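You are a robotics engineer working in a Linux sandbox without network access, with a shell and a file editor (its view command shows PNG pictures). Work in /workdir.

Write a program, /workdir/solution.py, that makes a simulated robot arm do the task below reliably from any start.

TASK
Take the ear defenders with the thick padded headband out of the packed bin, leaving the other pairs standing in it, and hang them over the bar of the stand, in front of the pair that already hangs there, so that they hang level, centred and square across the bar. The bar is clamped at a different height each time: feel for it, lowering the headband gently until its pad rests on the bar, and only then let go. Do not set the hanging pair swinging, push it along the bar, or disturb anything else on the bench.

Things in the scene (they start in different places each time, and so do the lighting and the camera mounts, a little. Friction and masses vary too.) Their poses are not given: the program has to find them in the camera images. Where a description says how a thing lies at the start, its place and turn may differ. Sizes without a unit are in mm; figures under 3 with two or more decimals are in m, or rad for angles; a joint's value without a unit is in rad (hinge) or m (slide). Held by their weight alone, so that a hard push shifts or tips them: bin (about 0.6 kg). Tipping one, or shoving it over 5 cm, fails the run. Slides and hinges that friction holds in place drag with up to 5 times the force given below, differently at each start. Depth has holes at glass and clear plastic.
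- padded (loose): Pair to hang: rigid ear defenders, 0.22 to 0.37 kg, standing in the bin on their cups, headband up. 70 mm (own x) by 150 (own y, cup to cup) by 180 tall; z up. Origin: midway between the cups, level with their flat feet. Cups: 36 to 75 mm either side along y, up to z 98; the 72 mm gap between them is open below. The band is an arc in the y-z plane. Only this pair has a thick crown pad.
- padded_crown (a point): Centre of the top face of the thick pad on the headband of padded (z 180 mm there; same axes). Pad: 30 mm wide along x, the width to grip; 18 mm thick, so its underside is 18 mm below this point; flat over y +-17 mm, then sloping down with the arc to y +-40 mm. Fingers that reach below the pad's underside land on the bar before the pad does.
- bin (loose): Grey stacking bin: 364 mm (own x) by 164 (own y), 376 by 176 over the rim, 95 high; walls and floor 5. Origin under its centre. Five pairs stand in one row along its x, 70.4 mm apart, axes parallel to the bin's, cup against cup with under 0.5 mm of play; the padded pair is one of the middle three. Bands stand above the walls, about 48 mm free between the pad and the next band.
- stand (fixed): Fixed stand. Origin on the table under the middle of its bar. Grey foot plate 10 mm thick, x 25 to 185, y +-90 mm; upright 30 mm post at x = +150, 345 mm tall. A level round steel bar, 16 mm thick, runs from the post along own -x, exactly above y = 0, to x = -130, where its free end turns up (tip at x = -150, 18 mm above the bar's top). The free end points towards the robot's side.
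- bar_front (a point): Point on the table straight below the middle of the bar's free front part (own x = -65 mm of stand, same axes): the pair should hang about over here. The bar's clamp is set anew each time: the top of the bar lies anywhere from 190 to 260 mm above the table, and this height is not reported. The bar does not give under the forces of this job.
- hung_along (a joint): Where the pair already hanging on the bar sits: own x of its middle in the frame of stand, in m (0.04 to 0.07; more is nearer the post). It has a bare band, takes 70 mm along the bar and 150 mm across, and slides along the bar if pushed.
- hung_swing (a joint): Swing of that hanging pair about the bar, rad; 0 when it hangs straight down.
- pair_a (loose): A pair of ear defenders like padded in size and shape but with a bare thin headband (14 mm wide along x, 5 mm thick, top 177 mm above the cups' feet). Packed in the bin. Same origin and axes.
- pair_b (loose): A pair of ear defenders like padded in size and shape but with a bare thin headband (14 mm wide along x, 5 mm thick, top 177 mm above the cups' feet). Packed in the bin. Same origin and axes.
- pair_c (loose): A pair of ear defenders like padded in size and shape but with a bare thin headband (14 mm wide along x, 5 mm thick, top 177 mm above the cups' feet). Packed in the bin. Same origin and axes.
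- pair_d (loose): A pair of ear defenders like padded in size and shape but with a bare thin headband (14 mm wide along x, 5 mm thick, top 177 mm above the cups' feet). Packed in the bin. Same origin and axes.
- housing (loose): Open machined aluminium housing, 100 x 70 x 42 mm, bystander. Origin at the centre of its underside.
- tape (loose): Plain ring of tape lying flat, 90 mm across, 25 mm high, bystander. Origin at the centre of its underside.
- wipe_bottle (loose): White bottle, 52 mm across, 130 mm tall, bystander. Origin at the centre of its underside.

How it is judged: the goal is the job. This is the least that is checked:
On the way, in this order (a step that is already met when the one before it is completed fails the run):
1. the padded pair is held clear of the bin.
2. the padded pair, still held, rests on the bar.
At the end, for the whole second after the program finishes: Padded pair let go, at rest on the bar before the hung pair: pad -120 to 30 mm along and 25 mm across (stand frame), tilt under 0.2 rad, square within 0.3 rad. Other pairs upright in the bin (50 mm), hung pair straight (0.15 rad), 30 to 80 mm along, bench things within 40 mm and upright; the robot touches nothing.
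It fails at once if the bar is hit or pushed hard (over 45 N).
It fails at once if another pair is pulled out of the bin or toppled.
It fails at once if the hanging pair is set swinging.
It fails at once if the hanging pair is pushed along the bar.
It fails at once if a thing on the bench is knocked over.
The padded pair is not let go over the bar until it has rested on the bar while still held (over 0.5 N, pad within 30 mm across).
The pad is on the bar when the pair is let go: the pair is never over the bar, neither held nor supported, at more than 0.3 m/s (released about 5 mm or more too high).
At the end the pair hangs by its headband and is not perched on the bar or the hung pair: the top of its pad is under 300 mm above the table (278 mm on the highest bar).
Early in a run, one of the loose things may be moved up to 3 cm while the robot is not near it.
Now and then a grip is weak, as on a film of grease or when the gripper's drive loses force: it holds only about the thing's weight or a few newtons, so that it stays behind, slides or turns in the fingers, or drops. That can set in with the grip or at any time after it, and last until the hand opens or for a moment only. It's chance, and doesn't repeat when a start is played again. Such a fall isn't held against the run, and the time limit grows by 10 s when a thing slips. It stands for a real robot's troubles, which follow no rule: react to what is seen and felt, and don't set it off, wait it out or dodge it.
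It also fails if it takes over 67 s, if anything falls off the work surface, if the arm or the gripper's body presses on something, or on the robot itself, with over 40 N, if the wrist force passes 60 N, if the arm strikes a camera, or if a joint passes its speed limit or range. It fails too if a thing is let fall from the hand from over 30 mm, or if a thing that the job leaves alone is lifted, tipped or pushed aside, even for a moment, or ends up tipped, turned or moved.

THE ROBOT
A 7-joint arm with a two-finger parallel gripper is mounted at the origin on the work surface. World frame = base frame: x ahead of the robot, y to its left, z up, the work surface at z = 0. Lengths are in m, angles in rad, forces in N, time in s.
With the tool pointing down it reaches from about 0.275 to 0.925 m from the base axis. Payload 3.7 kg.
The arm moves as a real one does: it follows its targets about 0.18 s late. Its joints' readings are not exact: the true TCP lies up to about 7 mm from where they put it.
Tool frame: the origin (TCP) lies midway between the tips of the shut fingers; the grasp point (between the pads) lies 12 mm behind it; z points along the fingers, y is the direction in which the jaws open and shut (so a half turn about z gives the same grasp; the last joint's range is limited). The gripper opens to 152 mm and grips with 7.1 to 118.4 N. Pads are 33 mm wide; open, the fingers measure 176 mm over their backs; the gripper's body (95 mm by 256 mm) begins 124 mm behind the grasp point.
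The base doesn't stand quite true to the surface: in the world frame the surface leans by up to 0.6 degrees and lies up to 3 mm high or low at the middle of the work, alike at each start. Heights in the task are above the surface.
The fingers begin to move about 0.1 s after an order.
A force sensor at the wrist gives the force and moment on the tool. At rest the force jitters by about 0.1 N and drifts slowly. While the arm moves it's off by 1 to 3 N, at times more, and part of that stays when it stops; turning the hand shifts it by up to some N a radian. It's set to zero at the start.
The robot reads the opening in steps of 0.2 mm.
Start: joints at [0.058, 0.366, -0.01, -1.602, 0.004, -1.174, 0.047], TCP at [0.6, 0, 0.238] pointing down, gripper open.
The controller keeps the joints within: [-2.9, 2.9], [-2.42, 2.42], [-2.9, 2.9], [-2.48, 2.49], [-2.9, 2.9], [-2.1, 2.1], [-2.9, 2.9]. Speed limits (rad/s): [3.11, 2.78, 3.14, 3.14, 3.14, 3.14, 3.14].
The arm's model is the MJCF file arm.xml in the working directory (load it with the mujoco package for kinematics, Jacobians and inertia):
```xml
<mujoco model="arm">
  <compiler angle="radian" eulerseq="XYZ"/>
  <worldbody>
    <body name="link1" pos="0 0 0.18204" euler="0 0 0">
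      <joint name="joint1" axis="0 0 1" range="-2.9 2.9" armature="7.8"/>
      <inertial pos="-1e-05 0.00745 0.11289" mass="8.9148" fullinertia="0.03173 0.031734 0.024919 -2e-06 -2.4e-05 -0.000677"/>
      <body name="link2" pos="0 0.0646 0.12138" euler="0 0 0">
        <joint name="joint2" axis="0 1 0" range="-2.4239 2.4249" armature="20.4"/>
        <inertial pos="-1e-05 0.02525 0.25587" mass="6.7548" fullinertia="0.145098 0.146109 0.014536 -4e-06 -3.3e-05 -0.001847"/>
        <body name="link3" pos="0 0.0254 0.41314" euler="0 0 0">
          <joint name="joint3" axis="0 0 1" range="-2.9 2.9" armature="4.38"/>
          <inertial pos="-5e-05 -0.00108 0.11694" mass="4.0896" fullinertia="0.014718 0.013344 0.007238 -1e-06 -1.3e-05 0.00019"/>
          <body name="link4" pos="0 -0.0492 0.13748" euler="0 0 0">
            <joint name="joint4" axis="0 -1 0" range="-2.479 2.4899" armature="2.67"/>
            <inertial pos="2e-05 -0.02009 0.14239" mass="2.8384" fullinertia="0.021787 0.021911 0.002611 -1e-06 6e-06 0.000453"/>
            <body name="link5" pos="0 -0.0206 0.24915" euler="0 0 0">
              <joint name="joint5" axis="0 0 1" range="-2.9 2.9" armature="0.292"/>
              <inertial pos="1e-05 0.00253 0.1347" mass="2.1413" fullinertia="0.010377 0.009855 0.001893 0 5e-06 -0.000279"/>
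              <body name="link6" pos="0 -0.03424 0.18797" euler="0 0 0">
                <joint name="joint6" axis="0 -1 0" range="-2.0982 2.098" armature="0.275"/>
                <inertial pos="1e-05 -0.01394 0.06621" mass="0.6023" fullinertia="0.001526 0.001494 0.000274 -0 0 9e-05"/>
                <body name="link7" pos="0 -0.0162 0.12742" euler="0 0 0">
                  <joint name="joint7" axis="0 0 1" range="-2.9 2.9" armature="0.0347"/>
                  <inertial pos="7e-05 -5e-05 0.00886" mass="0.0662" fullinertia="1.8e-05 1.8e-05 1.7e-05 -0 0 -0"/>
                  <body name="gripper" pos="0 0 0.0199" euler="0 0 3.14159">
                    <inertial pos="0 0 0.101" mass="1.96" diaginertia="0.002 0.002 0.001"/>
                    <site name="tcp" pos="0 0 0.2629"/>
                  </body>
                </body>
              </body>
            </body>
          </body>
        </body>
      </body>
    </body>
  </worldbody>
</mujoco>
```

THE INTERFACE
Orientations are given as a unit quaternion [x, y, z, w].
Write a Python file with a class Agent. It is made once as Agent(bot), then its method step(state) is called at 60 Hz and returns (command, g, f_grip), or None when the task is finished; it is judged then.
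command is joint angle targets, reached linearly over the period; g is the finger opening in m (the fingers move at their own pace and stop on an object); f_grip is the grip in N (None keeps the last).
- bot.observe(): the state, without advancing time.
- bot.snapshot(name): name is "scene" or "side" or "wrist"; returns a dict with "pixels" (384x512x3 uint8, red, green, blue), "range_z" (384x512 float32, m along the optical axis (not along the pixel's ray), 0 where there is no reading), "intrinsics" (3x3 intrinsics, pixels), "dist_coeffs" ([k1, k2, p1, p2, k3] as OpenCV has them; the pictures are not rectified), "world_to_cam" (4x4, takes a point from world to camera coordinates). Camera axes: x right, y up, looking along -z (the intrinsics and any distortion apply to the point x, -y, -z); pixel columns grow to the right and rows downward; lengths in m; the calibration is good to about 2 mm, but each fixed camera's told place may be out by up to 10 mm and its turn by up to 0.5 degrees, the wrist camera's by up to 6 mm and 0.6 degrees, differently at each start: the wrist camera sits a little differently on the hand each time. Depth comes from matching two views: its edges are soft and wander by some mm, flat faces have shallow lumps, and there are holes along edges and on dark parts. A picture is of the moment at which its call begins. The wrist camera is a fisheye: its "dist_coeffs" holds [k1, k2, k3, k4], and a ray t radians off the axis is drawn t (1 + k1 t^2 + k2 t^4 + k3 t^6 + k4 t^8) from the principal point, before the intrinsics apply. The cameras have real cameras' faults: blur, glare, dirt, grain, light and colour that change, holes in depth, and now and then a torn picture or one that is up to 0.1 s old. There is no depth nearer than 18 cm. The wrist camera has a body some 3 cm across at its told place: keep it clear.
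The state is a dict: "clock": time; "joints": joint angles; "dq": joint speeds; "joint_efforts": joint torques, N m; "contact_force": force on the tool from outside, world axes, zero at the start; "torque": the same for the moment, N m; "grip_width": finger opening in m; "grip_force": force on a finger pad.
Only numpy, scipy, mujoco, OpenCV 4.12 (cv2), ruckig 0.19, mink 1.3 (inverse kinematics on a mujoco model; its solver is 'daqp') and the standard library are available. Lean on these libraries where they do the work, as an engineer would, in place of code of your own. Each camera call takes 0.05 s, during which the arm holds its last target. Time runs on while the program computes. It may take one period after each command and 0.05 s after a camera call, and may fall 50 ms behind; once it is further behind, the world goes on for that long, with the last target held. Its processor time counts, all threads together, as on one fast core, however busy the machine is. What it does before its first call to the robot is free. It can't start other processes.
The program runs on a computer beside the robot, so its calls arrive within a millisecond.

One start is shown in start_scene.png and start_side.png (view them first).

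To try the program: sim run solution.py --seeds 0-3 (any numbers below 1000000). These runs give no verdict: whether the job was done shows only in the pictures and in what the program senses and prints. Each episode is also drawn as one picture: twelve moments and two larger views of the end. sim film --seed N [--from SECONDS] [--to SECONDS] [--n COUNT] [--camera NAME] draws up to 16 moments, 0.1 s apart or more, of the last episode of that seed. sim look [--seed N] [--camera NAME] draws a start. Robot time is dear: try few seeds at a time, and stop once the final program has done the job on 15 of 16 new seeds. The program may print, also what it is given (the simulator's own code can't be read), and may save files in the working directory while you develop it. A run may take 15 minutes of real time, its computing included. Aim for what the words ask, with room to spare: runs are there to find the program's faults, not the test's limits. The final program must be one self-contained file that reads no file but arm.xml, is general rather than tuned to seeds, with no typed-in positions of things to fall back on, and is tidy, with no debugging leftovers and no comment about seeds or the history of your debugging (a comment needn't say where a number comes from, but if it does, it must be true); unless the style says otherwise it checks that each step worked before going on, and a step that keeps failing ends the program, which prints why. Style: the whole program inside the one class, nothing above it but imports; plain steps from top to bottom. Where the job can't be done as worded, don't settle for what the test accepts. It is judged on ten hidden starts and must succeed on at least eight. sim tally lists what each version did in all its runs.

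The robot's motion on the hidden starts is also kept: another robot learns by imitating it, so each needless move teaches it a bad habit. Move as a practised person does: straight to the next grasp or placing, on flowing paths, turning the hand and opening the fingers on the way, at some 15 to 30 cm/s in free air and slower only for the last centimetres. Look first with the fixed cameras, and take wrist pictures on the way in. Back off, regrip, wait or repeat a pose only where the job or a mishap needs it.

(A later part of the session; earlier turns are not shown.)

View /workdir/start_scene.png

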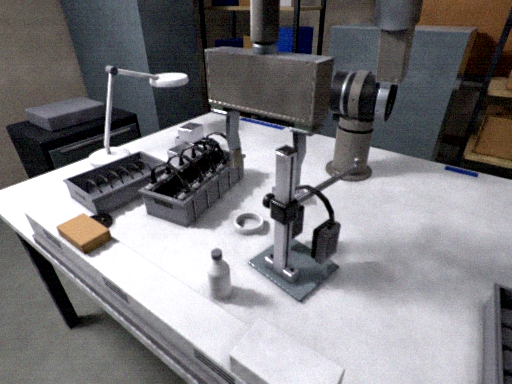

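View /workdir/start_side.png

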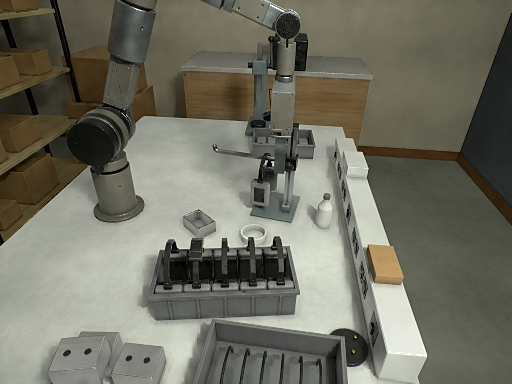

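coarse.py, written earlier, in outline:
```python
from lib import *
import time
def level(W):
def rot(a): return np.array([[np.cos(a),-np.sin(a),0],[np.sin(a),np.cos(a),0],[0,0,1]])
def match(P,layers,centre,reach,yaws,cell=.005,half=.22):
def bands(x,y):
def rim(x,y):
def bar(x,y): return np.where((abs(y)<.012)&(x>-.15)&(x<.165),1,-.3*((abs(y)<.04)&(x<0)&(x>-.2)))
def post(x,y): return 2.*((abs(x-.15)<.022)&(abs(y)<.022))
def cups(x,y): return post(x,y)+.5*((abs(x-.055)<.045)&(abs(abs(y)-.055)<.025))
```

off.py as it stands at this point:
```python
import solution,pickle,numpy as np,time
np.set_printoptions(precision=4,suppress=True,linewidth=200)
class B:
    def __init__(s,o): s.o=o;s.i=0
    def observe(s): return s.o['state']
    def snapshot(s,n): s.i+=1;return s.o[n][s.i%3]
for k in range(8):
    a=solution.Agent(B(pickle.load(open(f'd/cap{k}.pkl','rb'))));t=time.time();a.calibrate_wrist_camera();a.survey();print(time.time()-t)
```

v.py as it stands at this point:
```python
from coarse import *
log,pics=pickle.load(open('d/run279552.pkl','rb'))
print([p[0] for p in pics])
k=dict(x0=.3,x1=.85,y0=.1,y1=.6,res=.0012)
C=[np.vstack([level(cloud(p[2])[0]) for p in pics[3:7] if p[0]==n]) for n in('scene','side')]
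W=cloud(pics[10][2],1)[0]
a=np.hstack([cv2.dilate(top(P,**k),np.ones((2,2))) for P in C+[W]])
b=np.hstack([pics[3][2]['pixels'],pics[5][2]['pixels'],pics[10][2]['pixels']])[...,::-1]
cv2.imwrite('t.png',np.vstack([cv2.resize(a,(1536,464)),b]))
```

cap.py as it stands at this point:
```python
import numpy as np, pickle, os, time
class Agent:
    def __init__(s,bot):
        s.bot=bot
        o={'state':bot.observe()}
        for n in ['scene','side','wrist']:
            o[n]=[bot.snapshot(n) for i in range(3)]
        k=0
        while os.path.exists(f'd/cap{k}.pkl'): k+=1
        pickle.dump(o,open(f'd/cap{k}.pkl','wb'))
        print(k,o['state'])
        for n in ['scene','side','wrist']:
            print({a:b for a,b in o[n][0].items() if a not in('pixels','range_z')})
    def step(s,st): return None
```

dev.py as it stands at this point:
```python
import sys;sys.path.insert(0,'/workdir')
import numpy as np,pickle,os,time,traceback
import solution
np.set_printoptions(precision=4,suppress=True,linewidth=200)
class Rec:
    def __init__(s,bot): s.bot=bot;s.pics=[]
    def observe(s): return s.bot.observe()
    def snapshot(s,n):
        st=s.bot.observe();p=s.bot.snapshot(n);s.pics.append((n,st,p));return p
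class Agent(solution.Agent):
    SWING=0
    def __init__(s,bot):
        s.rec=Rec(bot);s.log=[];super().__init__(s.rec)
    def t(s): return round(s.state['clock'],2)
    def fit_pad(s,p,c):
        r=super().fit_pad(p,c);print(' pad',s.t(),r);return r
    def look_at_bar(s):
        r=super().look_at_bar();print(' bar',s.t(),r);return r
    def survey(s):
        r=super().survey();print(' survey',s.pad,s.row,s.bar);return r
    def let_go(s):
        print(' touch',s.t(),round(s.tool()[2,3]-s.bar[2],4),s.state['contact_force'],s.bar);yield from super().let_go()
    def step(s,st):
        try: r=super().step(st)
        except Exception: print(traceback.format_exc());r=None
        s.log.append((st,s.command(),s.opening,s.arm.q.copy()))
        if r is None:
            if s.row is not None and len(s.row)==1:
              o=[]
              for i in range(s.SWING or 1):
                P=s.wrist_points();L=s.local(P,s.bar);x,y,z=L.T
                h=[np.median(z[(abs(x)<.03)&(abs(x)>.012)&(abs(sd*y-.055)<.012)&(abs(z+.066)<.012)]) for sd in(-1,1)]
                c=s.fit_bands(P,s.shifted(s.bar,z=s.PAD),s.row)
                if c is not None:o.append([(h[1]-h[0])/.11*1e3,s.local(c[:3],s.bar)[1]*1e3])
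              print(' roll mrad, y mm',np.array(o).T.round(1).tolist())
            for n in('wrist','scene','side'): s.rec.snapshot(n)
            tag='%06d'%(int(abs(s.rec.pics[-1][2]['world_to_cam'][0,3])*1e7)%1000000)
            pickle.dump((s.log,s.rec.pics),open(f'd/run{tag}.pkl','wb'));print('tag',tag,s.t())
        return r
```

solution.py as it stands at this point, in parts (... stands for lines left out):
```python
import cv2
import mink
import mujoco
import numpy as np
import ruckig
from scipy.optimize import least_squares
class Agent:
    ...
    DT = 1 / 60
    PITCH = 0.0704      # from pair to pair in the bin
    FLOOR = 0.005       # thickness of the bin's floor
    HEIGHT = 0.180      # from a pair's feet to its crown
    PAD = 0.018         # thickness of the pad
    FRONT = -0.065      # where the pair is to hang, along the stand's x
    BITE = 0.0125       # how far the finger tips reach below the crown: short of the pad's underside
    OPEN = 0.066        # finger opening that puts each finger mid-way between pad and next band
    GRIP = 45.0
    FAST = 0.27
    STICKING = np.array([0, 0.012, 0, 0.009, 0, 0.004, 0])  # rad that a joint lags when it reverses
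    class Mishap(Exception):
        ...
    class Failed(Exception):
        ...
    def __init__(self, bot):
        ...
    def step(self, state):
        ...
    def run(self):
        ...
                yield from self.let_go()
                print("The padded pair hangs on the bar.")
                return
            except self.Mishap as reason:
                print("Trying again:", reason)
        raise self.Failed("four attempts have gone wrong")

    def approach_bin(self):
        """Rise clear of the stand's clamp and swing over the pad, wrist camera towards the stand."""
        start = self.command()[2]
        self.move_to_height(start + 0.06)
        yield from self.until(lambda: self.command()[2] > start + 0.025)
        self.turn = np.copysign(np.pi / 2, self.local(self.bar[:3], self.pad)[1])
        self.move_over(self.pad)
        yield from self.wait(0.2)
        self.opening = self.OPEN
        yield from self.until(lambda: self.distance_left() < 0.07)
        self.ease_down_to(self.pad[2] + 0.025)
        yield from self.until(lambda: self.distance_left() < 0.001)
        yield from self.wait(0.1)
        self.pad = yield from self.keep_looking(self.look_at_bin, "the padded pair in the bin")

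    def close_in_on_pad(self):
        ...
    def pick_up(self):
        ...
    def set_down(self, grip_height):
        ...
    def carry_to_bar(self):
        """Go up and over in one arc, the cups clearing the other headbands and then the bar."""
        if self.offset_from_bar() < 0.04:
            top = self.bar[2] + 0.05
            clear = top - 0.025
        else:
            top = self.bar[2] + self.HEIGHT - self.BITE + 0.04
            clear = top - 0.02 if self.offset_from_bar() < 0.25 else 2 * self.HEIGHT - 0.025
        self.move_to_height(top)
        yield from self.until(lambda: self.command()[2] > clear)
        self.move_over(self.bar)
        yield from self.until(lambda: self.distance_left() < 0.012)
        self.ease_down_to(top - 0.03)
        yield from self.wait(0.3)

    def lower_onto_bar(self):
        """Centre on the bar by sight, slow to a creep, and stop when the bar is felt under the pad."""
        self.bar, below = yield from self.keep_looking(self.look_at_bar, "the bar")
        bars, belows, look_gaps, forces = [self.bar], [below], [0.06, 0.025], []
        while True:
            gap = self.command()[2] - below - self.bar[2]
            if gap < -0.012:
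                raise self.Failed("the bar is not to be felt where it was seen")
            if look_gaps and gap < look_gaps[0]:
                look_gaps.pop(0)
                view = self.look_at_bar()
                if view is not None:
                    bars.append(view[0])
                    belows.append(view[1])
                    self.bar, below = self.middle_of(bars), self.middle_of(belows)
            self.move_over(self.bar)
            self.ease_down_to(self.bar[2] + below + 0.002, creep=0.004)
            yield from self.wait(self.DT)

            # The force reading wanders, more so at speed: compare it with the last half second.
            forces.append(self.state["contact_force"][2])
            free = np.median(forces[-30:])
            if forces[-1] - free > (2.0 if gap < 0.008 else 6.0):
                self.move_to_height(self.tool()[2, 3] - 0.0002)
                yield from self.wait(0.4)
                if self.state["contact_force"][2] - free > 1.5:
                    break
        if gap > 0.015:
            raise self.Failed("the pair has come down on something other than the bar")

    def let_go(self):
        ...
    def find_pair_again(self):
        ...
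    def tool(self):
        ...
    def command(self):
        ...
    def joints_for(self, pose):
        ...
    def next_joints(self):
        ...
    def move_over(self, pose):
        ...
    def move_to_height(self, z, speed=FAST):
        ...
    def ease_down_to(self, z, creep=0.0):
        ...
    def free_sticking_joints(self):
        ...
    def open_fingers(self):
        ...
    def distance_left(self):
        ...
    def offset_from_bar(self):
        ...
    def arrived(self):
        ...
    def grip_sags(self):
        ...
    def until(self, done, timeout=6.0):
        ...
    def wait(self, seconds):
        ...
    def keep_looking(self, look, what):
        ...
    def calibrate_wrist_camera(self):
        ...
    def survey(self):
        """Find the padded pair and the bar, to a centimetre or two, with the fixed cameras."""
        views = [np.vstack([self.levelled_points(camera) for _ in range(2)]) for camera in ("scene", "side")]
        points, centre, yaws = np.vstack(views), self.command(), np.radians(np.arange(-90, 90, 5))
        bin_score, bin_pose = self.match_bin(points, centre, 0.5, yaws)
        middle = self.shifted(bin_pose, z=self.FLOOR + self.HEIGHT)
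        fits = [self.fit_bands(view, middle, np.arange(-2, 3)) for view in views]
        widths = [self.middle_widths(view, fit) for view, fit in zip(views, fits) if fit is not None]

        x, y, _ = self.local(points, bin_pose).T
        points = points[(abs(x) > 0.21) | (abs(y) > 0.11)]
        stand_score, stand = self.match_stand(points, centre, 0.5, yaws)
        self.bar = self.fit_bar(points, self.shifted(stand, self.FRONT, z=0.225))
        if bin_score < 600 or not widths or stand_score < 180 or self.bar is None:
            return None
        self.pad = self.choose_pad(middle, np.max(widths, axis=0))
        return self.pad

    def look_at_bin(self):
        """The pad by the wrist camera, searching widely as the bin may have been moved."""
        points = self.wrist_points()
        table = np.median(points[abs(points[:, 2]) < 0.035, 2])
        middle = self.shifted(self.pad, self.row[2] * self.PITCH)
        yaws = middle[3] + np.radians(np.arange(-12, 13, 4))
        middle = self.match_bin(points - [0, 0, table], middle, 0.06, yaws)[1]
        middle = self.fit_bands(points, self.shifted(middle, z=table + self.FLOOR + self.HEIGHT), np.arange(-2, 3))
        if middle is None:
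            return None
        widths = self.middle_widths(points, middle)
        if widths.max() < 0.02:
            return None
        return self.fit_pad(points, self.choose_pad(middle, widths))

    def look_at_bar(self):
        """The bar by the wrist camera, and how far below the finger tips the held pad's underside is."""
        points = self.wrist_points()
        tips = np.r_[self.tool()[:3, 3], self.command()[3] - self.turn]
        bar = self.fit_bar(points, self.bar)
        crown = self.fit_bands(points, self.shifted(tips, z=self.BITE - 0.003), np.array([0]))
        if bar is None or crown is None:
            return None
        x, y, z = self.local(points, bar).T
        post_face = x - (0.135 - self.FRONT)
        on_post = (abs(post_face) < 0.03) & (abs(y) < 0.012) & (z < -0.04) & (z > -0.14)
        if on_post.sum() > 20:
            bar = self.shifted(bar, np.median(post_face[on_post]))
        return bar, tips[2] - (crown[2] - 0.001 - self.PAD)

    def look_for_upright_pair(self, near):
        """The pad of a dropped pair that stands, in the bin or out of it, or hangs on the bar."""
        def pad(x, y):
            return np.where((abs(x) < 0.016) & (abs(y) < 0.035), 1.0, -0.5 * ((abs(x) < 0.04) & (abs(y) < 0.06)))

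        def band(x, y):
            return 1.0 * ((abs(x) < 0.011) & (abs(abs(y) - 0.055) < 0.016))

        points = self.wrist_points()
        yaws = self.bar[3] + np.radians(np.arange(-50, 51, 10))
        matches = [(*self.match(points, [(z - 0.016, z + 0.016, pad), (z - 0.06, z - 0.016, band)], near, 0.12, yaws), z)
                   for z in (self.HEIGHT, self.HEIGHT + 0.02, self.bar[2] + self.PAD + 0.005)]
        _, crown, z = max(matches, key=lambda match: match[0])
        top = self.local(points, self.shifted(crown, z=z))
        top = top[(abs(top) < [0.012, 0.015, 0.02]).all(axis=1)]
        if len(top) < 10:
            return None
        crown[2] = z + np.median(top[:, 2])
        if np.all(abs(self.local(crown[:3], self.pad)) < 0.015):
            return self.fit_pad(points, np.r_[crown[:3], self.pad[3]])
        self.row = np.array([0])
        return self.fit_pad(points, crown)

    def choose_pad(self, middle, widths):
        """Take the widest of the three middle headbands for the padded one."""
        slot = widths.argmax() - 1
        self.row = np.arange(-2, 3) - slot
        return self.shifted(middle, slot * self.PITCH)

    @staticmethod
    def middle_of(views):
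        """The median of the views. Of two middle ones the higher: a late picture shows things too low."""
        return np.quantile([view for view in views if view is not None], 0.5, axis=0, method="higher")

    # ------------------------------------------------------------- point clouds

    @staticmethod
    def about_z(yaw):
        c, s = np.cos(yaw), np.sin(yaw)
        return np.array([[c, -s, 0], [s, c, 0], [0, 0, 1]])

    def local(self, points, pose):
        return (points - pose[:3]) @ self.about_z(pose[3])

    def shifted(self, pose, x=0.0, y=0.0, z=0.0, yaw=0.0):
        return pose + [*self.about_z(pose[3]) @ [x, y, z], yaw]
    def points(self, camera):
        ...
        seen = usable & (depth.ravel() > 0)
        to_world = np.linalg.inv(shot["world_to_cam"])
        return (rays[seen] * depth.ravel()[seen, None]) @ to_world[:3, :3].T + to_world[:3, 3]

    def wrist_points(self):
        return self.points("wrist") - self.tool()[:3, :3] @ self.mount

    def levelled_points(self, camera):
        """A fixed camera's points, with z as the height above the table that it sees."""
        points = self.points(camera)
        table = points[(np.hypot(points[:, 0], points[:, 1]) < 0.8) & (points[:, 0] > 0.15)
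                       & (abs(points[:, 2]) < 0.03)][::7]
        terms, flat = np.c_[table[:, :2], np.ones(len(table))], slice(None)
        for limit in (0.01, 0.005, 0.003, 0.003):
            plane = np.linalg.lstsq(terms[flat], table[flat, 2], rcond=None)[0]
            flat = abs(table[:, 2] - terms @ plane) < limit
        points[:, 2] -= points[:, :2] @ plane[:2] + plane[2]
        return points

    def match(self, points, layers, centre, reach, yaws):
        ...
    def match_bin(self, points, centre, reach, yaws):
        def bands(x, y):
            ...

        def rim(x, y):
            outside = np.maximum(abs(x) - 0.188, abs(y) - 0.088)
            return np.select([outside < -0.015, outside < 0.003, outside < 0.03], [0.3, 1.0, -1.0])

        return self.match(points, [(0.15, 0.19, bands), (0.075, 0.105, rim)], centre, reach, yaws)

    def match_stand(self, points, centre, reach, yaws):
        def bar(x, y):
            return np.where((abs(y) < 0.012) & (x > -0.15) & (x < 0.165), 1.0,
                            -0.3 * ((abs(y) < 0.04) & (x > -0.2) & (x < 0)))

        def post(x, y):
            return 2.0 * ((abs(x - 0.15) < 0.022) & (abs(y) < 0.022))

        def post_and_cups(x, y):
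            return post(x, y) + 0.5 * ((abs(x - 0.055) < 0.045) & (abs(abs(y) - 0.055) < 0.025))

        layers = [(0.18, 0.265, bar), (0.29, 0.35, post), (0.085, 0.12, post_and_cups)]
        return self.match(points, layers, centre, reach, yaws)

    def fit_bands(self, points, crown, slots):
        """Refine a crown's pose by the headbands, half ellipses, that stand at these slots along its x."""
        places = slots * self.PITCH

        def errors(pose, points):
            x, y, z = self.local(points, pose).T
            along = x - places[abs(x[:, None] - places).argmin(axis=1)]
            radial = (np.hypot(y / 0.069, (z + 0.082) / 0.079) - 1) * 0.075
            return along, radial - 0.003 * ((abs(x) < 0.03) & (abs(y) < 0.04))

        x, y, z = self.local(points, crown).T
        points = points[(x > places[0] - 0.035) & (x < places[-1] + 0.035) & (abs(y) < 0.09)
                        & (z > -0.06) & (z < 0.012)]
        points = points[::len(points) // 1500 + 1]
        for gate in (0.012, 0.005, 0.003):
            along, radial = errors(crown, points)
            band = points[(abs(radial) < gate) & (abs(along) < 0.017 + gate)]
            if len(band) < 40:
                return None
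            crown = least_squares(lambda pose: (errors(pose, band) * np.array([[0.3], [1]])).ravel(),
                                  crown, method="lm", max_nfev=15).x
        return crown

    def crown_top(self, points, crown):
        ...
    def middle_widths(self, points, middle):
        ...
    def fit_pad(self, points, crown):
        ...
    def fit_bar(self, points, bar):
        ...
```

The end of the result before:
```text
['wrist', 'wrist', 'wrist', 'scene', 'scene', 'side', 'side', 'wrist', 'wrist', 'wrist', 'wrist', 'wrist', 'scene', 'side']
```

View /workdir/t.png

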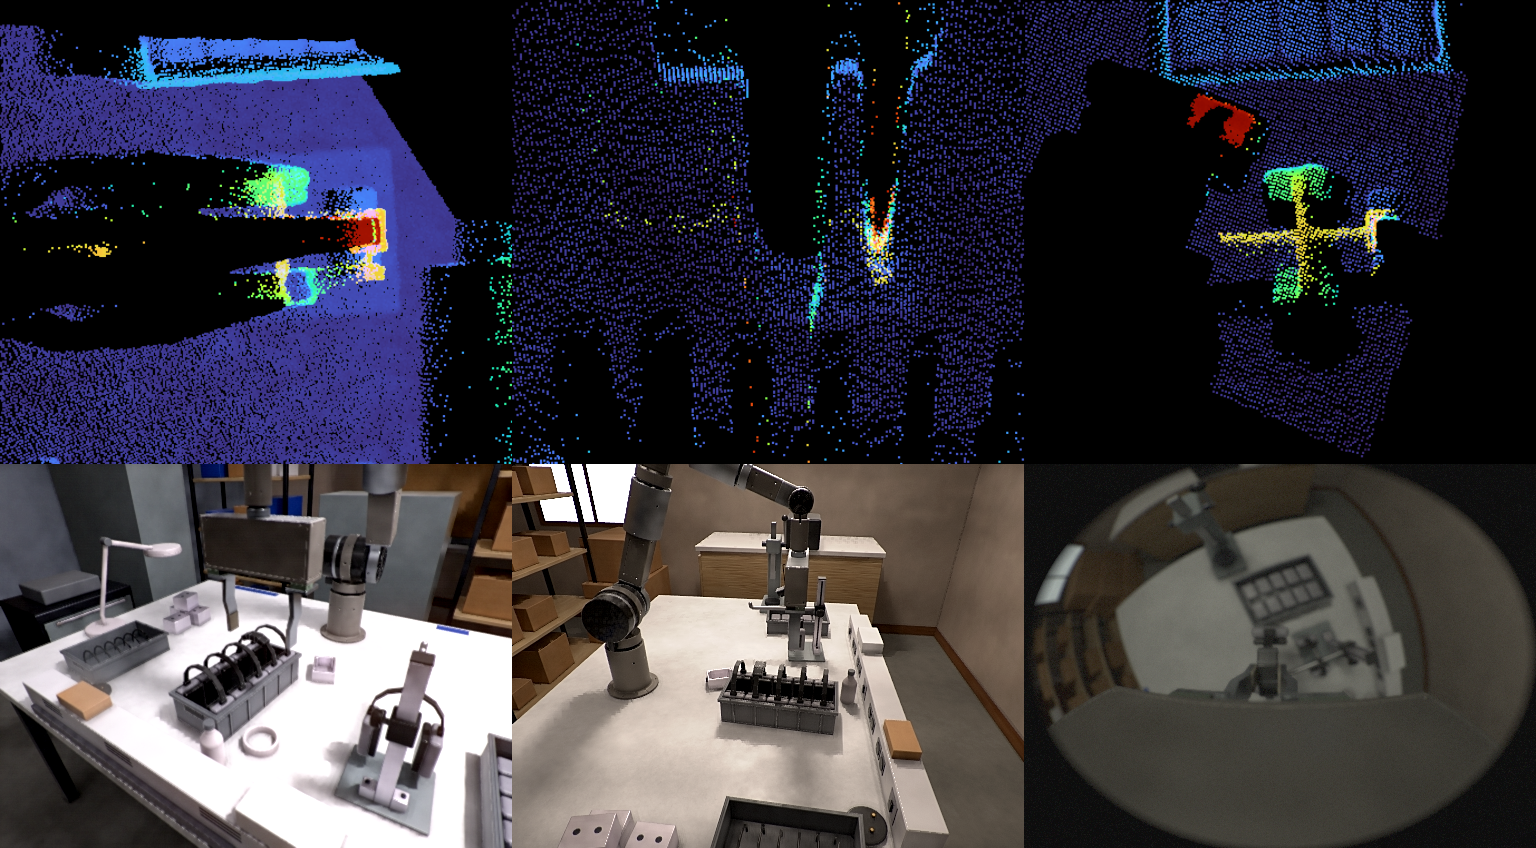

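```bash
cd /workdir; sed -i "s/while os.path.exists(f'd\/cap{k}.pkl'): k+=1/while True:\n            try: os.mkdir(f'lock\/c{k+8}');k+=8;break\n            except FileExistsError: k+=1/; /print/d; /^        for n in \['scene','side','wrist'\]:$/{n;/o\[n\]/!d}" cap.py; cat > cap.py <<'E'
import pickle, os
class Agent:
    def __init__(s,bot):
        o={'state':bot.observe()}
        for n in ['scene','side','wrist']: o[n]=[bot.snapshot(n) for i in range(3)]
        k=8
        while True:
            try: os.mkdir(f'lock/c{k}');break
            except FileExistsError: k+=1
        pickle.dump(o,open(f'd/cap{k}.pkl','wb'));print('cap',k)
    def step(s,st): return None
E
sim run cap.py --seeds 100-139 | grep -E "^seed|cap " | paste - - | awk '{printf "%s%s ",$2,$NF}'
python - <<'E'
s=open('solution.py').read()
a=s.index('    def match_stand');b=s.index('    def fit_bands')
s=s[:a]+'''    def match_stand(self, points, centre, reach, yaws):
        def post(x, y):
            return 2.0 * ((abs(x - 0.15) < 0.022) & (abs(y) < 0.022))

        def bar_and_band(x, y):
            bar = (abs(y) < 0.012) & (x > -0.15) & (x < 0.165)
            band = (abs(x - 0.055) < 0.025) & (abs(y) < 0.065)
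            return np.select([bar, band, (abs(y) < 0.1) & (x > -0.2) & (x < 0.12)], [1.0, 0.5, -0.2])

        def post_and_cups(x, y):
            return post(x, y) + 0.5 * ((abs(x - 0.055) < 0.045) & (abs(abs(y) - 0.055) < 0.025))

        def foot(x, y):
            outside = np.maximum(abs(x - 0.105) - 0.08, abs(y) - 0.09)
            return np.select([outside < 0.003, outside < 0.025], [0.4, -0.4])

        layers = [(0.29, 0.35, post), (0.18, 0.265, bar_and_band), (0.085, 0.12, post_and_cups), (0.006, 0.015, foot)]
        return self.match(points, layers, centre, reach, yaws)

'''+s[b:]
s=s.replace('''        stand_score, stand = self.match_stand(points, centre, 0.5, yaws)
        self.bar = self.fit_bar(points, self.shifted(stand, self.FRONT, z=0.225))
        if bin_score < 600 or not widths or stand_score < 180 or self.bar is None:
            return None
''','''        stand_score, stand = self.match_stand(points, centre, 0.5, yaws)
        x, y, z = self.local(points, stand).T
        on_bar = (x > -0.12) & (x < 0.09) & (abs(y) < 0.03) & (z > 0.18) & (z < 0.275)
        self.dbg=(bin_score,stand_score,on_bar.sum(),widths,bin_pose,stand)
        if bin_score < 600 or not widths or stand_score < 250 or on_bar.sum() < 10:
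            return None
        self.bar = self.shifted(stand, self.FRONT, z=np.percentile(z[on_bar], 80))
''')
open('solution.py','w').write(s)
E
cat > off.py <<'E'
import solution,pickle,numpy as np,time,glob,sys
from coarse import *
np.set_printoptions(precision=3,suppress=True,linewidth=200)
class B:
    def __init__(s,o): s.o=o;s.i=0
    def observe(s): return s.o['state']
    def snapshot(s,n): s.i+=1;return s.o[n][s.i%len(s.o[n])]
ims=[]
for f in ['d/run279552.pkl']+[f'd/cap{k}.pkl' for k in range(8,48)]+sorted(glob.glob('d/run*.pkl')):
    o=pickle.load(open(f,'rb'));truth=None
    if 'run' in f:
        log,pics=o;o={n:[p[2] for p in pics[:7] if p[0]==n] for n in('wrist','scene','side')};o['state']=log[0][0]
        if log[-1][2]==.066 and log[-1][0]['clock']>12: truth=log[-1][1]
    a=solution.Agent(B(o));m=a.calibrate_wrist_camera();t=time.time();r=a.survey();t=time.time()-t;d=a.dbg
    w=np.sort(np.max(d[3],0))
    print(f[2:-4],m*1e3,int(d[0]),int(d[1]),d[2],w[1:],a.pad,a.bar,round(t,2),'' if truth is None else np.r_[a.local(truth[:3],a.bar)-[0,0,.07],(truth[3]-a.bar[3])%np.pi-np.pi/2])
    if len(ims)<42:
        P=np.vstack([level(cloud(o[n][0])[0]) for n in('scene','side')]);st=d[5]
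        im=top(a.local(P,st),x0=-.2,x1=.22,y0=-.13,y1=.13,res=.0016);im[81,::3]=255;im[::3,int(.35/.0016)]=255
        cv2.putText(im,f[2:-4],(2,12),0,.4,(255,255,255));ims.append(im)
cv2.imwrite('t.png',np.vstack([np.hstack(ims[i:i+6]) for i in range(0,42,6)]))
E
python off.py
```

View /workdir/t.png

```text
100:9 101:8 102:10 103:11 104:13 105:12 106:14 107:15 108:16 109:17 110:18 111:19 112:20 113:21 114:22 115:23 116:24 117:25 118:26 119:27 120:28 121:29 122:30 123:31 124:32 125:33 126:34 127:35 128:36 129:37 130:38 131:39 132:40 133:41 134:43 135:42 136:44 137:45 138:46 139:47 run279552 [ 1.149 -0.922 -3.218] 1394 618 91 [0.013 0.028] [ 0.494 -0.09   0.185  0.   ] [0.475 0.334 0.214 0.087] 1.03 
cap8 [-2.713  0.901 -1.941] 1377 754 1033 [0.011 0.029] [ 0.605 -0.205  0.185  0.   ] [ 0.52   0.236  0.208 -0.087] 0.79 
cap9 [-2.716  0.483 -3.156] 1206 926 842 [0.015 0.028] [ 0.564  0.238  0.185 -0.175] [ 0.43  -0.221  0.233  0.175] 0.86 
cap10 [ 3.356 -0.142  5.364] 1336 855 912 [0.016 0.024] [ 0.429  0.266  0.185 -0.087] [ 0.459 -0.2    0.226  0.   ] 0.72 
cap11 [-1.669  3.254  0.044] 1189 818 738 [0.017 0.025] [ 0.595 -0.329  0.185  0.087] [0.44  0.114 0.234 0.087] 0.71 
cap12 [ 1.883  5.785 -0.821] 1400 907 837 [0.013 0.027] [0.509 0.295 0.185 0.   ] [ 0.424 -0.205  0.213  0.   ] 0.91 
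cap13 [-2.257 -0.454 -0.86 ] 1243 965 1293 [0.013 0.026] [ 0.639  0.138  0.185 -0.175] [ 0.47  -0.294  0.248 -0.087] 0.72 
cap14 [ 1.232  1.024 -3.238] 1479 830 1032 [0.015 0.029] [ 0.474 -0.31   0.185  0.   ] [ 0.43   0.156  0.218 -0.175] 0.76 
cap15 [0.768 1.782 2.114] 1264 949 827 [0.013 0.024] [0.439 0.22  0.185 0.   ] [ 0.425 -0.266  0.197  0.175] 0.83 
cap16 [-3.013 -0.581  1.417] 1220 960 1132 [0.012 0.027] [0.6   0.195 0.185 0.   ] [ 0.425 -0.311  0.246  0.175] 0.74 
cap17 [2.429 5.994 0.55 ] 1337 774 724 [0.017 0.026] [ 0.54  -0.355  0.185  0.   ] [0.414 0.145 0.206 0.   ] 0.86 
cap18 [-2.217  0.595 -2.879] 1432 709 821 [0.015 0.029] [ 0.539 -0.19   0.185  0.   ] [0.525 0.244 0.206 0.087] 0.97 
cap19 [-1.033  1.802 -1.446] 1318 974 1006 [0.015 0.024] [0.439 0.21  0.185 0.   ] [ 0.475 -0.266  0.25   0.175] 0.75 
cap20 [ 1.473  4.037 -1.046] 1240 918 859 [0.012 0.026] [ 0.45   0.302  0.185 -0.175] [ 0.445 -0.184  0.236 -0.087] 1.02 
cap21 [5.746 1.791 0.149] 1419 929 1169 [0.014 0.025] [0.474 0.15  0.185 0.   ] [ 0.495 -0.239  0.237 -0.175] 0.76 
cap22 [-0.959  0.528  1.778] 1400 786 798 [0.016 0.023] [ 0.529 -0.165  0.185  0.087] [0.479 0.265 0.261 0.   ] 0.69 
cap23 [ 3.933 -0.159  4.648] 1373 777 972 [0.013 0.028] [ 0.609 -0.198  0.185  0.175] [ 0.525  0.286  0.207 -0.087] 1.05 
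cap24 [ 6.834 -2.637 -0.473] 1241 933 865 [0.014 0.028] [0.474 0.315 0.185 0.175] [ 0.424 -0.16   0.258  0.   ] 0.73 
cap25 [3.091 0.707 5.303] 1121 925 819 [0.017 0.027] [0.555 0.315 0.185 0.   ] [ 0.4   -0.124  0.218 -0.087] 0.75 
cap26 [ 0.895 -1.84   2.484] 1260 756 653 [0.013 0.029] [ 0.469 -0.365  0.185 -0.087] [0.44  0.139 0.212 0.175] 0.88 
cap27 [-6.397  2.023 -1.512] 1164 897 909 [0.015 0.028] [ 0.41   0.257  0.185 -0.175] [ 0.402 -0.228  0.198 -0.262] 0.85 
cap28 [ 1.59  -2.691  3.67 ] 1390 904 1023 [0.017 0.027] [0.564 0.145 0.185 0.   ] [ 0.475 -0.274  0.196 -0.087] 0.73 
cap29 [ 4.109  3.993 -2.774] 1418 961 917 [0.014 0.028] [0.449 0.215 0.185 0.   ] [ 0.445 -0.204  0.232 -0.087] 0.91 
cap30 [-1.183  0.864  4.163] 1193 933 798 [0.014 0.025] [ 0.414  0.291  0.185 -0.087] [ 0.41  -0.144  0.248 -0.175] 0.78 
cap31 [-0.487 -0.039 -1.734] 1339 839 1136 [0.013 0.029] [ 0.605 -0.241  0.185 -0.087] [ 0.515  0.186  0.254 -0.087] 0.76 
cap32 [-2.363  0.726  1.967] 1313 759 735 [0.022 0.028] [ 0.474 -0.3    0.185  0.087] [0.429 0.155 0.204 0.   ] 0.88 
cap33 [ 0.959  2.368 -0.546] 1261 933 1024 [0.012 0.026] [ 0.554  0.195  0.185 -0.175] [ 0.44  -0.246  0.253  0.087] 0.77 
cap34 [-0.23  -1.45   0.585] 1237 902 812 [0.014 0.024] [0.43  0.283 0.185 0.175] [ 0.43  -0.231  0.244  0.175] 0.74 
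cap35 [-0.647 -1.893  2.241] 1254 934 1156 [0.013 0.028] [0.619 0.162 0.185 0.175] [ 0.49  -0.286  0.208  0.087] 0.81 
cap36 [ 4.981  3.34  -2.92 ] 1490 829 791 [0.012 0.029] [ 0.384 -0.315  0.185  0.   ] [0.44  0.139 0.255 0.087] 0.71 
cap37 [-2.011 -1.992  1.756] 1346 831 776 [0.013 0.027] [ 0.554 -0.248  0.185  0.175] [ 0.41   0.176  0.218 -0.087] 0.83 
cap38 [-2.357  5.606  2.193] 1456 701 729 [0.015 0.032] [ 0.524 -0.215  0.185  0.   ] [0.449 0.225 0.204 0.   ] 0.93 
cap39 [ 3.232 -2.209  0.283] 1343 927 1024 [0.012 0.027] [ 0.654  0.113  0.185 -0.175] [ 0.479 -0.305  0.194  0.   ] 0.85 
cap40 [ 1.046  1.836 -1.954] 1321 689 226 [0.015 0.022] [ 0.484 -0.215  0.185  0.175] [0.395 0.244 0.255 0.175] 0.74 
cap41 [ 5.189 -0.107 -1.103] 1429 941 1248 [0.013 0.026] [0.519 0.16  0.185 0.   ] [ 0.495 -0.326  0.241  0.175] 0.69 
cap42 [-0.943 -1.661  5.651] 1311 961 1087 [0.015 0.027] [0.554 0.22  0.185 0.175] [ 0.464 -0.245  0.247  0.   ] 0.84 
cap43 [ 3.958 -3.835 -1.107] 1086 772 788 [0.016 0.028] [ 0.605 -0.219  0.185  0.087] [0.515 0.209 0.249 0.087] 0.82 
cap44 [ 2.557 -4.834  1.229] 1304 929 1152 [0.018 0.026] [0.61  0.195 0.185 0.   ] [ 0.515 -0.229  0.227 -0.175] 0.75 
cap45 [ 6.792  2.705 -0.114] 1454 957 1166 [0.013 0.027] [0.594 0.1   0.185 0.   ] [ 0.5   -0.339  0.197 -0.087] 0.79 
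cap46 [ 3.306 -7.329 -0.088] 1325 927 937 [0.013 0.026] [0.425 0.213 0.185 0.175] [ 0.44  -0.229  0.212 -0.175] 0.81 
cap47 [-2.719 -0.343 -1.494] 1255 884 821 [0.015 0.028] [ 0.569  0.318  0.185 -0.175] [ 0.46  -0.154  0.213 -0.087] 0.78 
run072997 [-0.942  1.221 -6.04 ] 1241 927 1147 [0.013 0.028] [ 0.604  0.133  0.185 -0.175] [ 0.46  -0.299  0.246 -0.087] 0.78 
run193491 [-4.254  2.679  0.073] 1297 879 872 [0.014 0.029] [ 0.524  0.27   0.185 -0.175] [ 0.455 -0.149  0.223 -0.175] 0.68 [-0.    -0.001 -0.003  0.029]
run205105 [-3.121 -0.158 -2.481] 1325 596 128 [0.013 0.029] [ 0.63  -0.195  0.185  0.   ] [0.51  0.274 0.201 0.175] 0.68 
run244677 [ 0.69   0.739 -2.569] 1499 676 166 [0.014 0.026] [ 0.429 -0.24   0.185  0.   ] [0.44  0.234 0.198 0.175] 0.7 
run251229 [ 3.554  5.434 -0.516] 1397 816 904 [0.01  0.026] [ 0.489 -0.235  0.185  0.   ] [ 0.455  0.231  0.253 -0.087] 0.7 [ 0.006  0.011 -0.013 -0.047]
run262662 [-0.155 -2.845 -0.466] 1447 806 746 [0.013 0.029] [ 0.439 -0.32   0.185 -0.175] [0.389 0.155 0.23  0.   ] 0.69 [ 0.    -0.004 -0.002  0.003]
run279552 [ 1.149 -0.922 -3.218] 1394 618 91 [0.013 0.028] [ 0.494 -0.09   0.185  0.   ] [0.475 0.334 0.214 0.087] 0.68 
run305219 [5.024 1.984 0.981] 1330 843 1258 [0.014 0.024] [ 0.454 -0.219  0.185 -0.087] [ 0.515  0.271  0.239 -0.175] 0.68 [-0.     0.003 -0.001 -0.02 ]
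run346357 [-1.858  1.239  3.45 ] 1439 685 272 [0.015 0.03 ] [ 0.539 -0.115  0.185  0.   ] [0.48  0.299 0.232 0.087] 0.67 
run383792 [ 0.165  0.167 -1.595] 1527 842 917 [0.013 0.028] [ 0.525 -0.31   0.185  0.   ] [ 0.4    0.156  0.216 -0.175] 0.65 [ 0.    -0.009  0.001  0.032]
run394453 [ 2.539  1.127 -1.939] 1309 889 1104 [0.013 0.027] [ 0.599  0.323  0.185 -0.175] [ 0.45  -0.089  0.204 -0.175] 0.64 
run397921 [1.177 4.752 0.694] 1356 856 974 [0.011 0.03 ] [ 0.595 -0.226  0.185 -0.087] [ 0.46   0.231  0.221 -0.175] 0.75 
run405512 [-2.394  1.392  0.118] 1345 759 642 [0.011 0.031] [ 0.514 -0.283  0.185  0.175] [0.405 0.154 0.256 0.087] 0.77 [ 0.    -0.001 -0.    -0.011]
run405894 [ 3.731 -0.158 -3.929] 1347 871 909 [0.015 0.026] [0.439 0.2   0.185 0.   ] [ 0.4   -0.245  0.214  0.   ] 0.78 [-0.    -0.007 -0.     0.043]
run409725 [ 5.36  -4.587  3.607] 1517 850 960 [0.011 0.029] [ 0.575 -0.27   0.185  0.   ] [ 0.435  0.201  0.256 -0.175] 0.77 
run411643 [ 1.222  4.16  -4.011] 1483 831 1037 [0.013 0.031] [ 0.555 -0.266  0.185 -0.087] [ 0.482  0.222  0.23  -0.262] 0.83 [ 0.002 -0.01  -0.001  0.053]
run417461 [ 2.297 -0.464 -5.25 ] 1302 866 963 [0.01  0.029] [ 0.55  -0.316  0.185 -0.087] [ 0.425  0.206  0.248 -0.175] 0.75 [ 0.    -0.004 -0.003  0.005]
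run442139 [-2.361 -4.08  -0.218] 1396 832 916 [0.019 0.026] [ 0.42  -0.317  0.185  0.175] [ 0.445  0.196  0.227 -0.087] 0.67 [-0.    -0.003 -0.001  0.047]
run466966 [-2.836  1.984 -2.015] 1265 900 826 [0.012 0.025] [ 0.395  0.307  0.185 -0.175] [ 0.4   -0.126  0.239  0.087] 0.73 [-0.005 -0.006 -0.002  0.01 ]
run491972 [-3.038  1.366 -4.508] 1381 793 773 [0.014 0.031] [ 0.465 -0.273  0.185 -0.175] [0.449 0.19  0.22  0.   ] 0.81 [ 0.    -0.01  -0.003  0.022]
run499793 [-2.721 -3.988  2.932] 1250 918 884 [0.013 0.029] [ 0.624  0.238  0.185 -0.175] [ 0.455 -0.216  0.2    0.087] 0.72 [ 0.    -0.013 -0.001  0.053]
run503123 [-3.968 -1.269 -3.275] 1262 908 845 [0.016 0.026] [0.419 0.324 0.185 0.087] [ 0.44  -0.094  0.221 -0.175] 0.75 
run524286 [-2.002 -0.35   0.389] 1412 965 990 [0.014 0.027] [0.444 0.21  0.185 0.   ] [ 0.475 -0.214  0.203 -0.175] 0.82 [ 0.002 -0.005 -0.014  0.015]
run593065 [ 0.181 -5.33  -4.368] 1258 876 857 [0.014 0.024] [ 0.46   0.347  0.185 -0.175] [ 0.45  -0.154  0.208 -0.087] 1.21 [-0.005 -0.008 -0.002  0.026]
run610984 [-2.535 -3.809  0.999] 1283 927 1111 [0.01  0.027] [0.615 0.11  0.185 0.   ] [ 0.465 -0.341  0.202  0.087] 0.8 
run623700 [-3.37   1.988 -0.288] 1328 871 995 [0.015 0.027] [ 0.494  0.325  0.185 -0.175] [ 0.45  -0.099  0.203 -0.175] 0.77 [-0.006 -0.005  0.    -0.006]
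```

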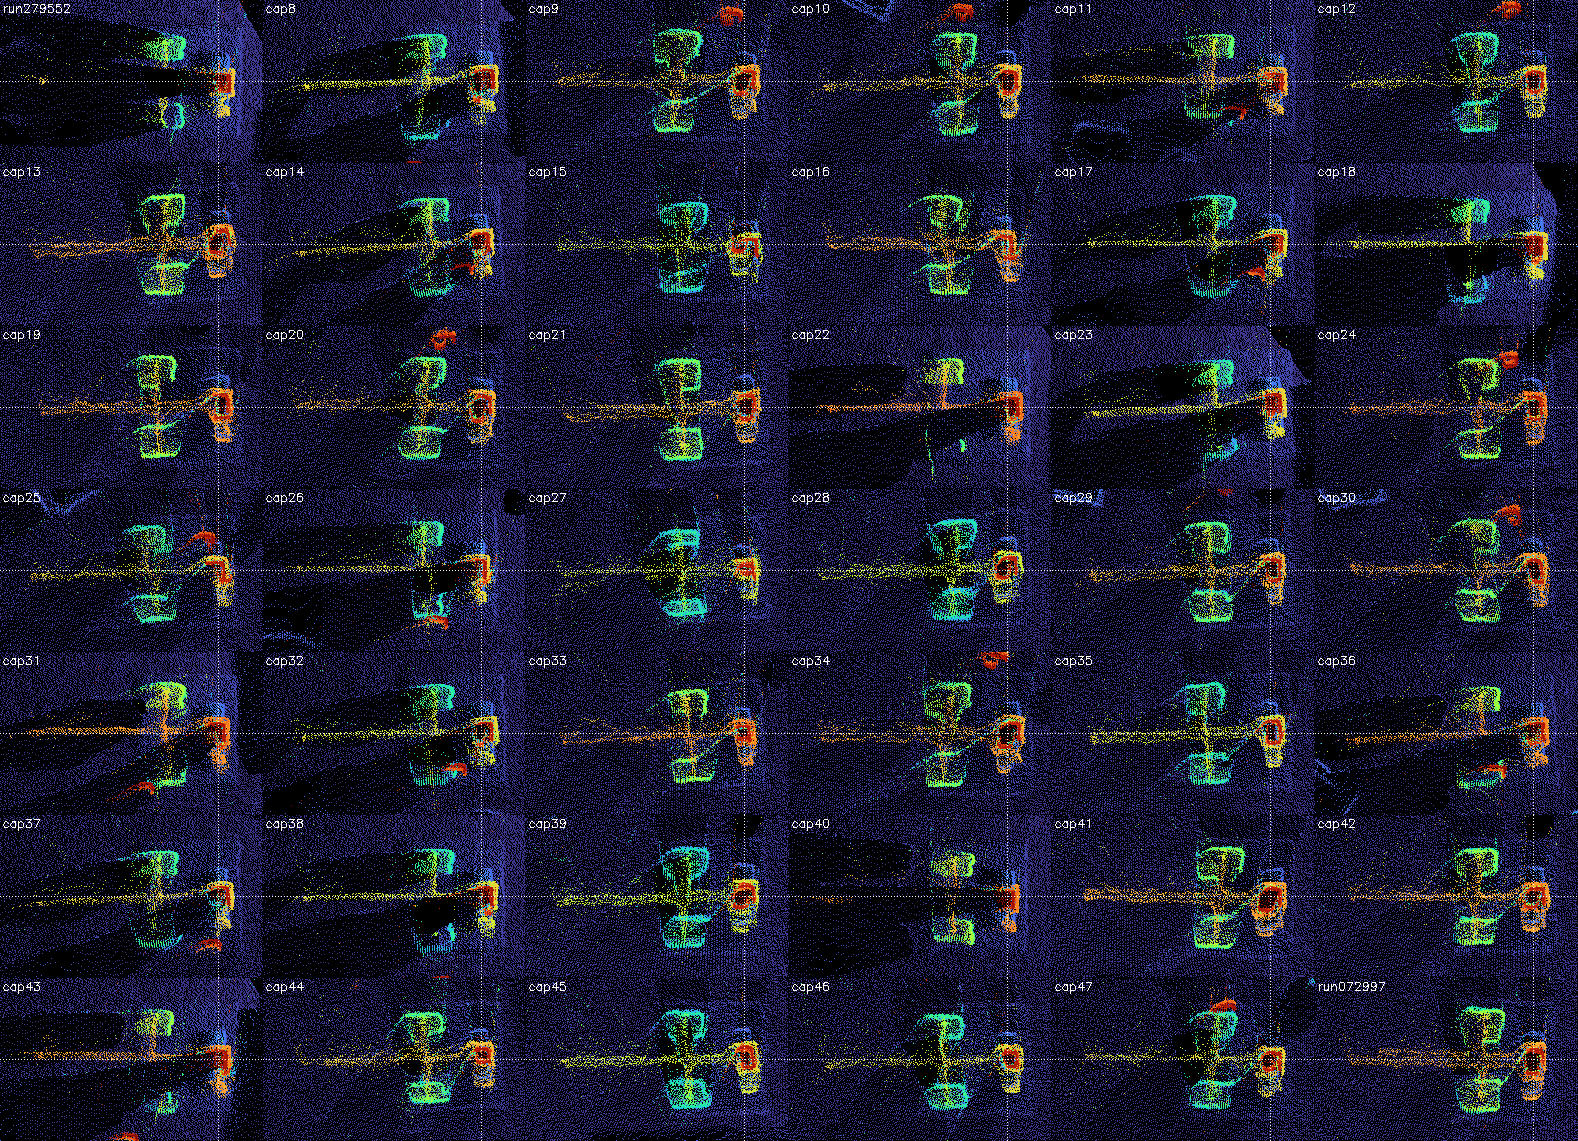

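```bash
cd /workdir; python - <<'E'
s=open('solution.py').read()
def rep(a,b):
    global s
    assert s.count(a)==1,a
    s=s.replace(a,b)
a=s.index('    def approach_bin');b=s.index('        self.turn = np.copysign')
s=s[:a]+'''    def approach_bin(self):
        """Swing over the pad, wrist camera towards the stand, first rising if the stand is close."""
        if self.offset_from_bar() < 0.22:
            start = self.command()[2]
            self.move_to_height(start + 0.055)
            yield from self.until(lambda: self.command()[2] > start + 0.025)
'''+s[b:]
rep('''        yield from self.until(lambda: self.distance_left() < 0.07)
        self.ease_down_to(self.pad[2] + 0.025)
''','''        yield from self.until(lambda: self.distance_left() < 0.04)
        self.ease_down_to(self.pad[2] + 0.025)
''')
rep('''        self.ease_down_to(top - 0.03)
        yield from self.wait(0.3)
''','''        self.ease_down_to(top - 0.02)
        yield from self.wait(0.25)
''')
rep('''        self.bar, below = yield from self.keep_looking(self.look_at_bar, "the bar")
''','''        self.bar, below = yield from self.keep_looking(self.look_at_stand, "the bar")
        self.move_over(self.bar)
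        yield from self.until(lambda: self.distance_left() < 0.015)
''')
rep("view = self.look_at_bar()\n                if view is not None:","view = self.fit_bar_and_grip(self.wrist_points(), self.bar)\n                if view is not None and np.linalg.norm(view[0] - self.bar) < 0.04:")
rep('''        self.dbg=(bin_score,stand_score,on_bar.sum(),widths,bin_pose,stand)
''','')
rep('''        x, y, z = self.local(points, stand).T
''','''        stand = self.match_stand(points, stand, 0.02, stand[3] + np.radians(np.arange(-4, 5)))[1]
        x, y, z = self.local(points, stand).T
''')
rep('''        widths = [self.middle_widths(view, fit) for view, fit in zip(views, fits) if fit is not None]
''','''        widths = [self.middle_widths(view, fit) for view, fit in zip(views, fits) if fit is not None]
        if bin_score < 600 or not widths:
            return None
        middle[3] = np.mean([fit[3] for fit in fits if fit is not None])
        self.pad = self.choose_pad(middle, np.max(widths, axis=0))
''')
rep('''        if bin_score < 600 or not widths or stand_score < 250 or on_bar.sum() < 10:''','''        if stand_score < 350 or on_bar.sum() < 10:''')
rep('''        self.pad = self.choose_pad(middle, np.max(widths, axis=0))
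        return self.pad
''','''        return self.bar
''')
rep("table = np.median(points[abs(points[:, 2]) < 0.035, 2])","table = self.table_height(points)")
a=s.index('    def look_at_bar');b=s.index('    def look_for_upright_pair')
s=s[:a]+'''    def look_at_stand(self):
        """As fit_bar_and_grip, but searching widely, and placed along the bar by the face of the post."""
        points = self.wrist_points()
        yaws = self.bar[3] + np.radians(np.arange(-12, 13, 4))
        levelled = points - [0, 0, self.table_height(points)]
        stand = self.match_stand(levelled, self.shifted(self.bar, -self.FRONT), 0.04, yaws)[1]
        view = self.fit_bar_and_grip(points, self.shifted(stand, self.FRONT, z=self.bar[2]))
        if view is None:
            return None
        bar, below = view
        x, y, z = self.local(points, bar).T
        beyond_face = x - (0.135 - self.FRONT)
        on_post = (abs(beyond_face) < 0.03) & (abs(y) < 0.012) & (z < -0.04) & (z > -0.14)
        if on_post.sum() > 10:
            return self.shifted(bar, np.median(beyond_face[on_post])), below
        return self.shifted(bar, self.local(self.bar[:3], bar)[0]), below

'''+s[b:]
rep('''    def levelled_points''','''    @staticmethod
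    def table_height(points):
        return np.median(points[abs(points[:, 2]) < 0.035, 2])

    def levelled_points''')
s+='''
    def fit_bar_and_grip(self, points, bar):
        """The bar's pose, and how far below the finger tips the held pad's underside is."""
        tips = np.r_[self.tool()[:3, 3], self.command()[3] - self.turn]
        bar = self.fit_bar(points, bar)
        crown = self.fit_bands(points, self.shifted(tips, z=self.BITE - 0.003), np.array([0]))
        if bar is None or crown is None:
            return None
        return bar, tips[2] - (crown[2] - 0.001 - self.PAD)
'''
open('solution.py','w').write(s)
s=open('dev.py').read()
s=s.replace('''    def look_at_bar(s):
        r=super().look_at_bar();print(' bar',s.t(),r);return r
''','''    def fit_bar_and_grip(s,p,b):
        r=super().fit_bar_and_grip(p,b);print(' bar',s.t(),r and np.r_[r]);return r
''')
a=s.index('            if s.row is not None and len');b=s.index("            for n in('wrist'")
s=s[:a]+s[b:]
s=s.replace("s.pics.append((n,st,p));return p","s.pics.append((n,st,p));s.pics[16:-8]=[];return p")
open('dev.py','w').write(s)
E
cat > off2.py <<'E'
import solution,pickle,numpy as np,time,glob
np.set_printoptions(precision=3,suppress=True,linewidth=200)
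class B:
    def __init__(s,log,pics): s.log=log;s.p=list(pics)
    def observe(s): return s.log[0][0]
    def snapshot(s,n): return s.p.pop(0)[2]
for f in sorted(glob.glob('d/run*.pkl')):
    log,pics=pickle.load(open(f,'rb'));b=B(log,pics);a=solution.Agent(b);a.calibrate_wrist_camera();a.survey();p0,b0=a.pad,a.bar
    a.state=b.p[0][1];t=time.time();p=a.look_at_bin();t1=time.time()-t
    while b.p and b.p[0][1]['grip_force']<10: b.p.pop(0)
    out=[f[5:11],a.local(p[:3],p0),round(p[3]-p0[3],3),round(t1,3)]
    if b.p and b.p[0][0]=='wrist':
        a.state=b.p[0][1];c=next(l[1] for l in log if l[0]['clock']>=a.state['clock']);a.sideways.current_position=c[[0,1,3]];a.turn=np.sign(c[3])*np.pi/2;a.holding=True
        t=time.time();v=a.look_at_stand();out+=[None] if v is None else [a.local(v[0][:3],b0),round(v[0][3]-b0[3],3),round(v[1],4),round(time.time()-t,3)]
    print(*out)
E
python off2.py
```

```text
072997 [ 0.007  0.002 -0.007] 0.017 0.098
193491 [ 0.     0.005 -0.008] 0.038 0.107 [-0.004  0.001 -0.01 ] 0.003 0.0059 0.141
205105 [ 0.001  0.001 -0.007] -0.016 0.098
244677 [ 0.002  0.003 -0.005] -0.006 0.114
251229 [ 0.01   0.008 -0.007] -0.017 0.106 [ 0.006  0.002 -0.008] 0.012 0.0058 0.141
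262662 [ 0.001  0.002 -0.008] -0.014 0.103 [ 0.001 -0.001 -0.008] -0.023 0.0058 0.146
279552 [-0.001 -0.003 -0.006] -0.037 0.118 [ 0.003  0.003 -0.005] -0.011 0.0059 0.145
305219 [-0.004  0.003 -0.007] -0.009 0.108 [-0.006  0.001 -0.006] 0.003 0.0058 0.139
346357 [ 0.004  0.002 -0.007] 0.011 0.143
383792 [-0.004  0.001 -0.007] 0.001 0.1 [-0.005 -0.01  -0.006] 0.035 0.0062 0.141
394453 [ 0.001  0.001 -0.006] 0.004 0.102
397921 [ 0.001 -0.001 -0.009] 0.001 0.108 [-0.002 -0.009 -0.007] 0.044 0.0062 0.143
405512 [ 0.004  0.004 -0.007] -0.015 0.11 [-0.003 -0.003 -0.007] 0.016 0.0053 0.142
405894 [-0.003 -0.002 -0.005] -0.029 0.103 [-0.005 -0.005 -0.005] 0.012 0.0058 0.142
409725 [ 0.002  0.006 -0.009] -0.01 0.099
411643 [ 0.008  0.005 -0.007] -0.001 0.104 [ 0.007 -0.004 -0.006] 0.038 0.0064 0.147
417461 [ 0.007 -0.    -0.01 ] -0.019 0.101 [-0.    -0.005 -0.01 ] 0.007 0.0057 0.146
442139 [-0.004  0.006 -0.008] -0.013 0.107 [-0.002 -0.004 -0.008] 0.051 0.0055 0.142
466966 [ 0.004  0.002 -0.005] -0.025 0.102 [ 0.006 -0.007 -0.006] 0.035 0.0053 0.138
491972 [ 0.006  0.001 -0.008] -0.01 0.1 [-0.001 -0.002 -0.009] -0.014 0.0058 0.145
499793 [ 0.002 -0.004 -0.007] 0.035 0.105 [ 0.001 -0.011 -0.007] 0.034 0.0054 0.141
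503123 [ 0.001 -0.006 -0.005] 0.014 0.104
524286 [ 0.002 -0.007 -0.008] -0.006 0.094 [ 0.002 -0.004 -0.009] -0.015 0.0051 0.139
593065 [ 0.003 -0.001 -0.006] -0.002 0.102 [ 0.001 -0.005 -0.007] 0.016 0.0058 0.138
610984 [ 0.005 -0.002 -0.007] -0.005 0.097
623700 [ 0.001 -0.006 -0.005] 0.029 0.105 [-0.012 -0.005 -0.006] 0.003 0.0059 0.143
```

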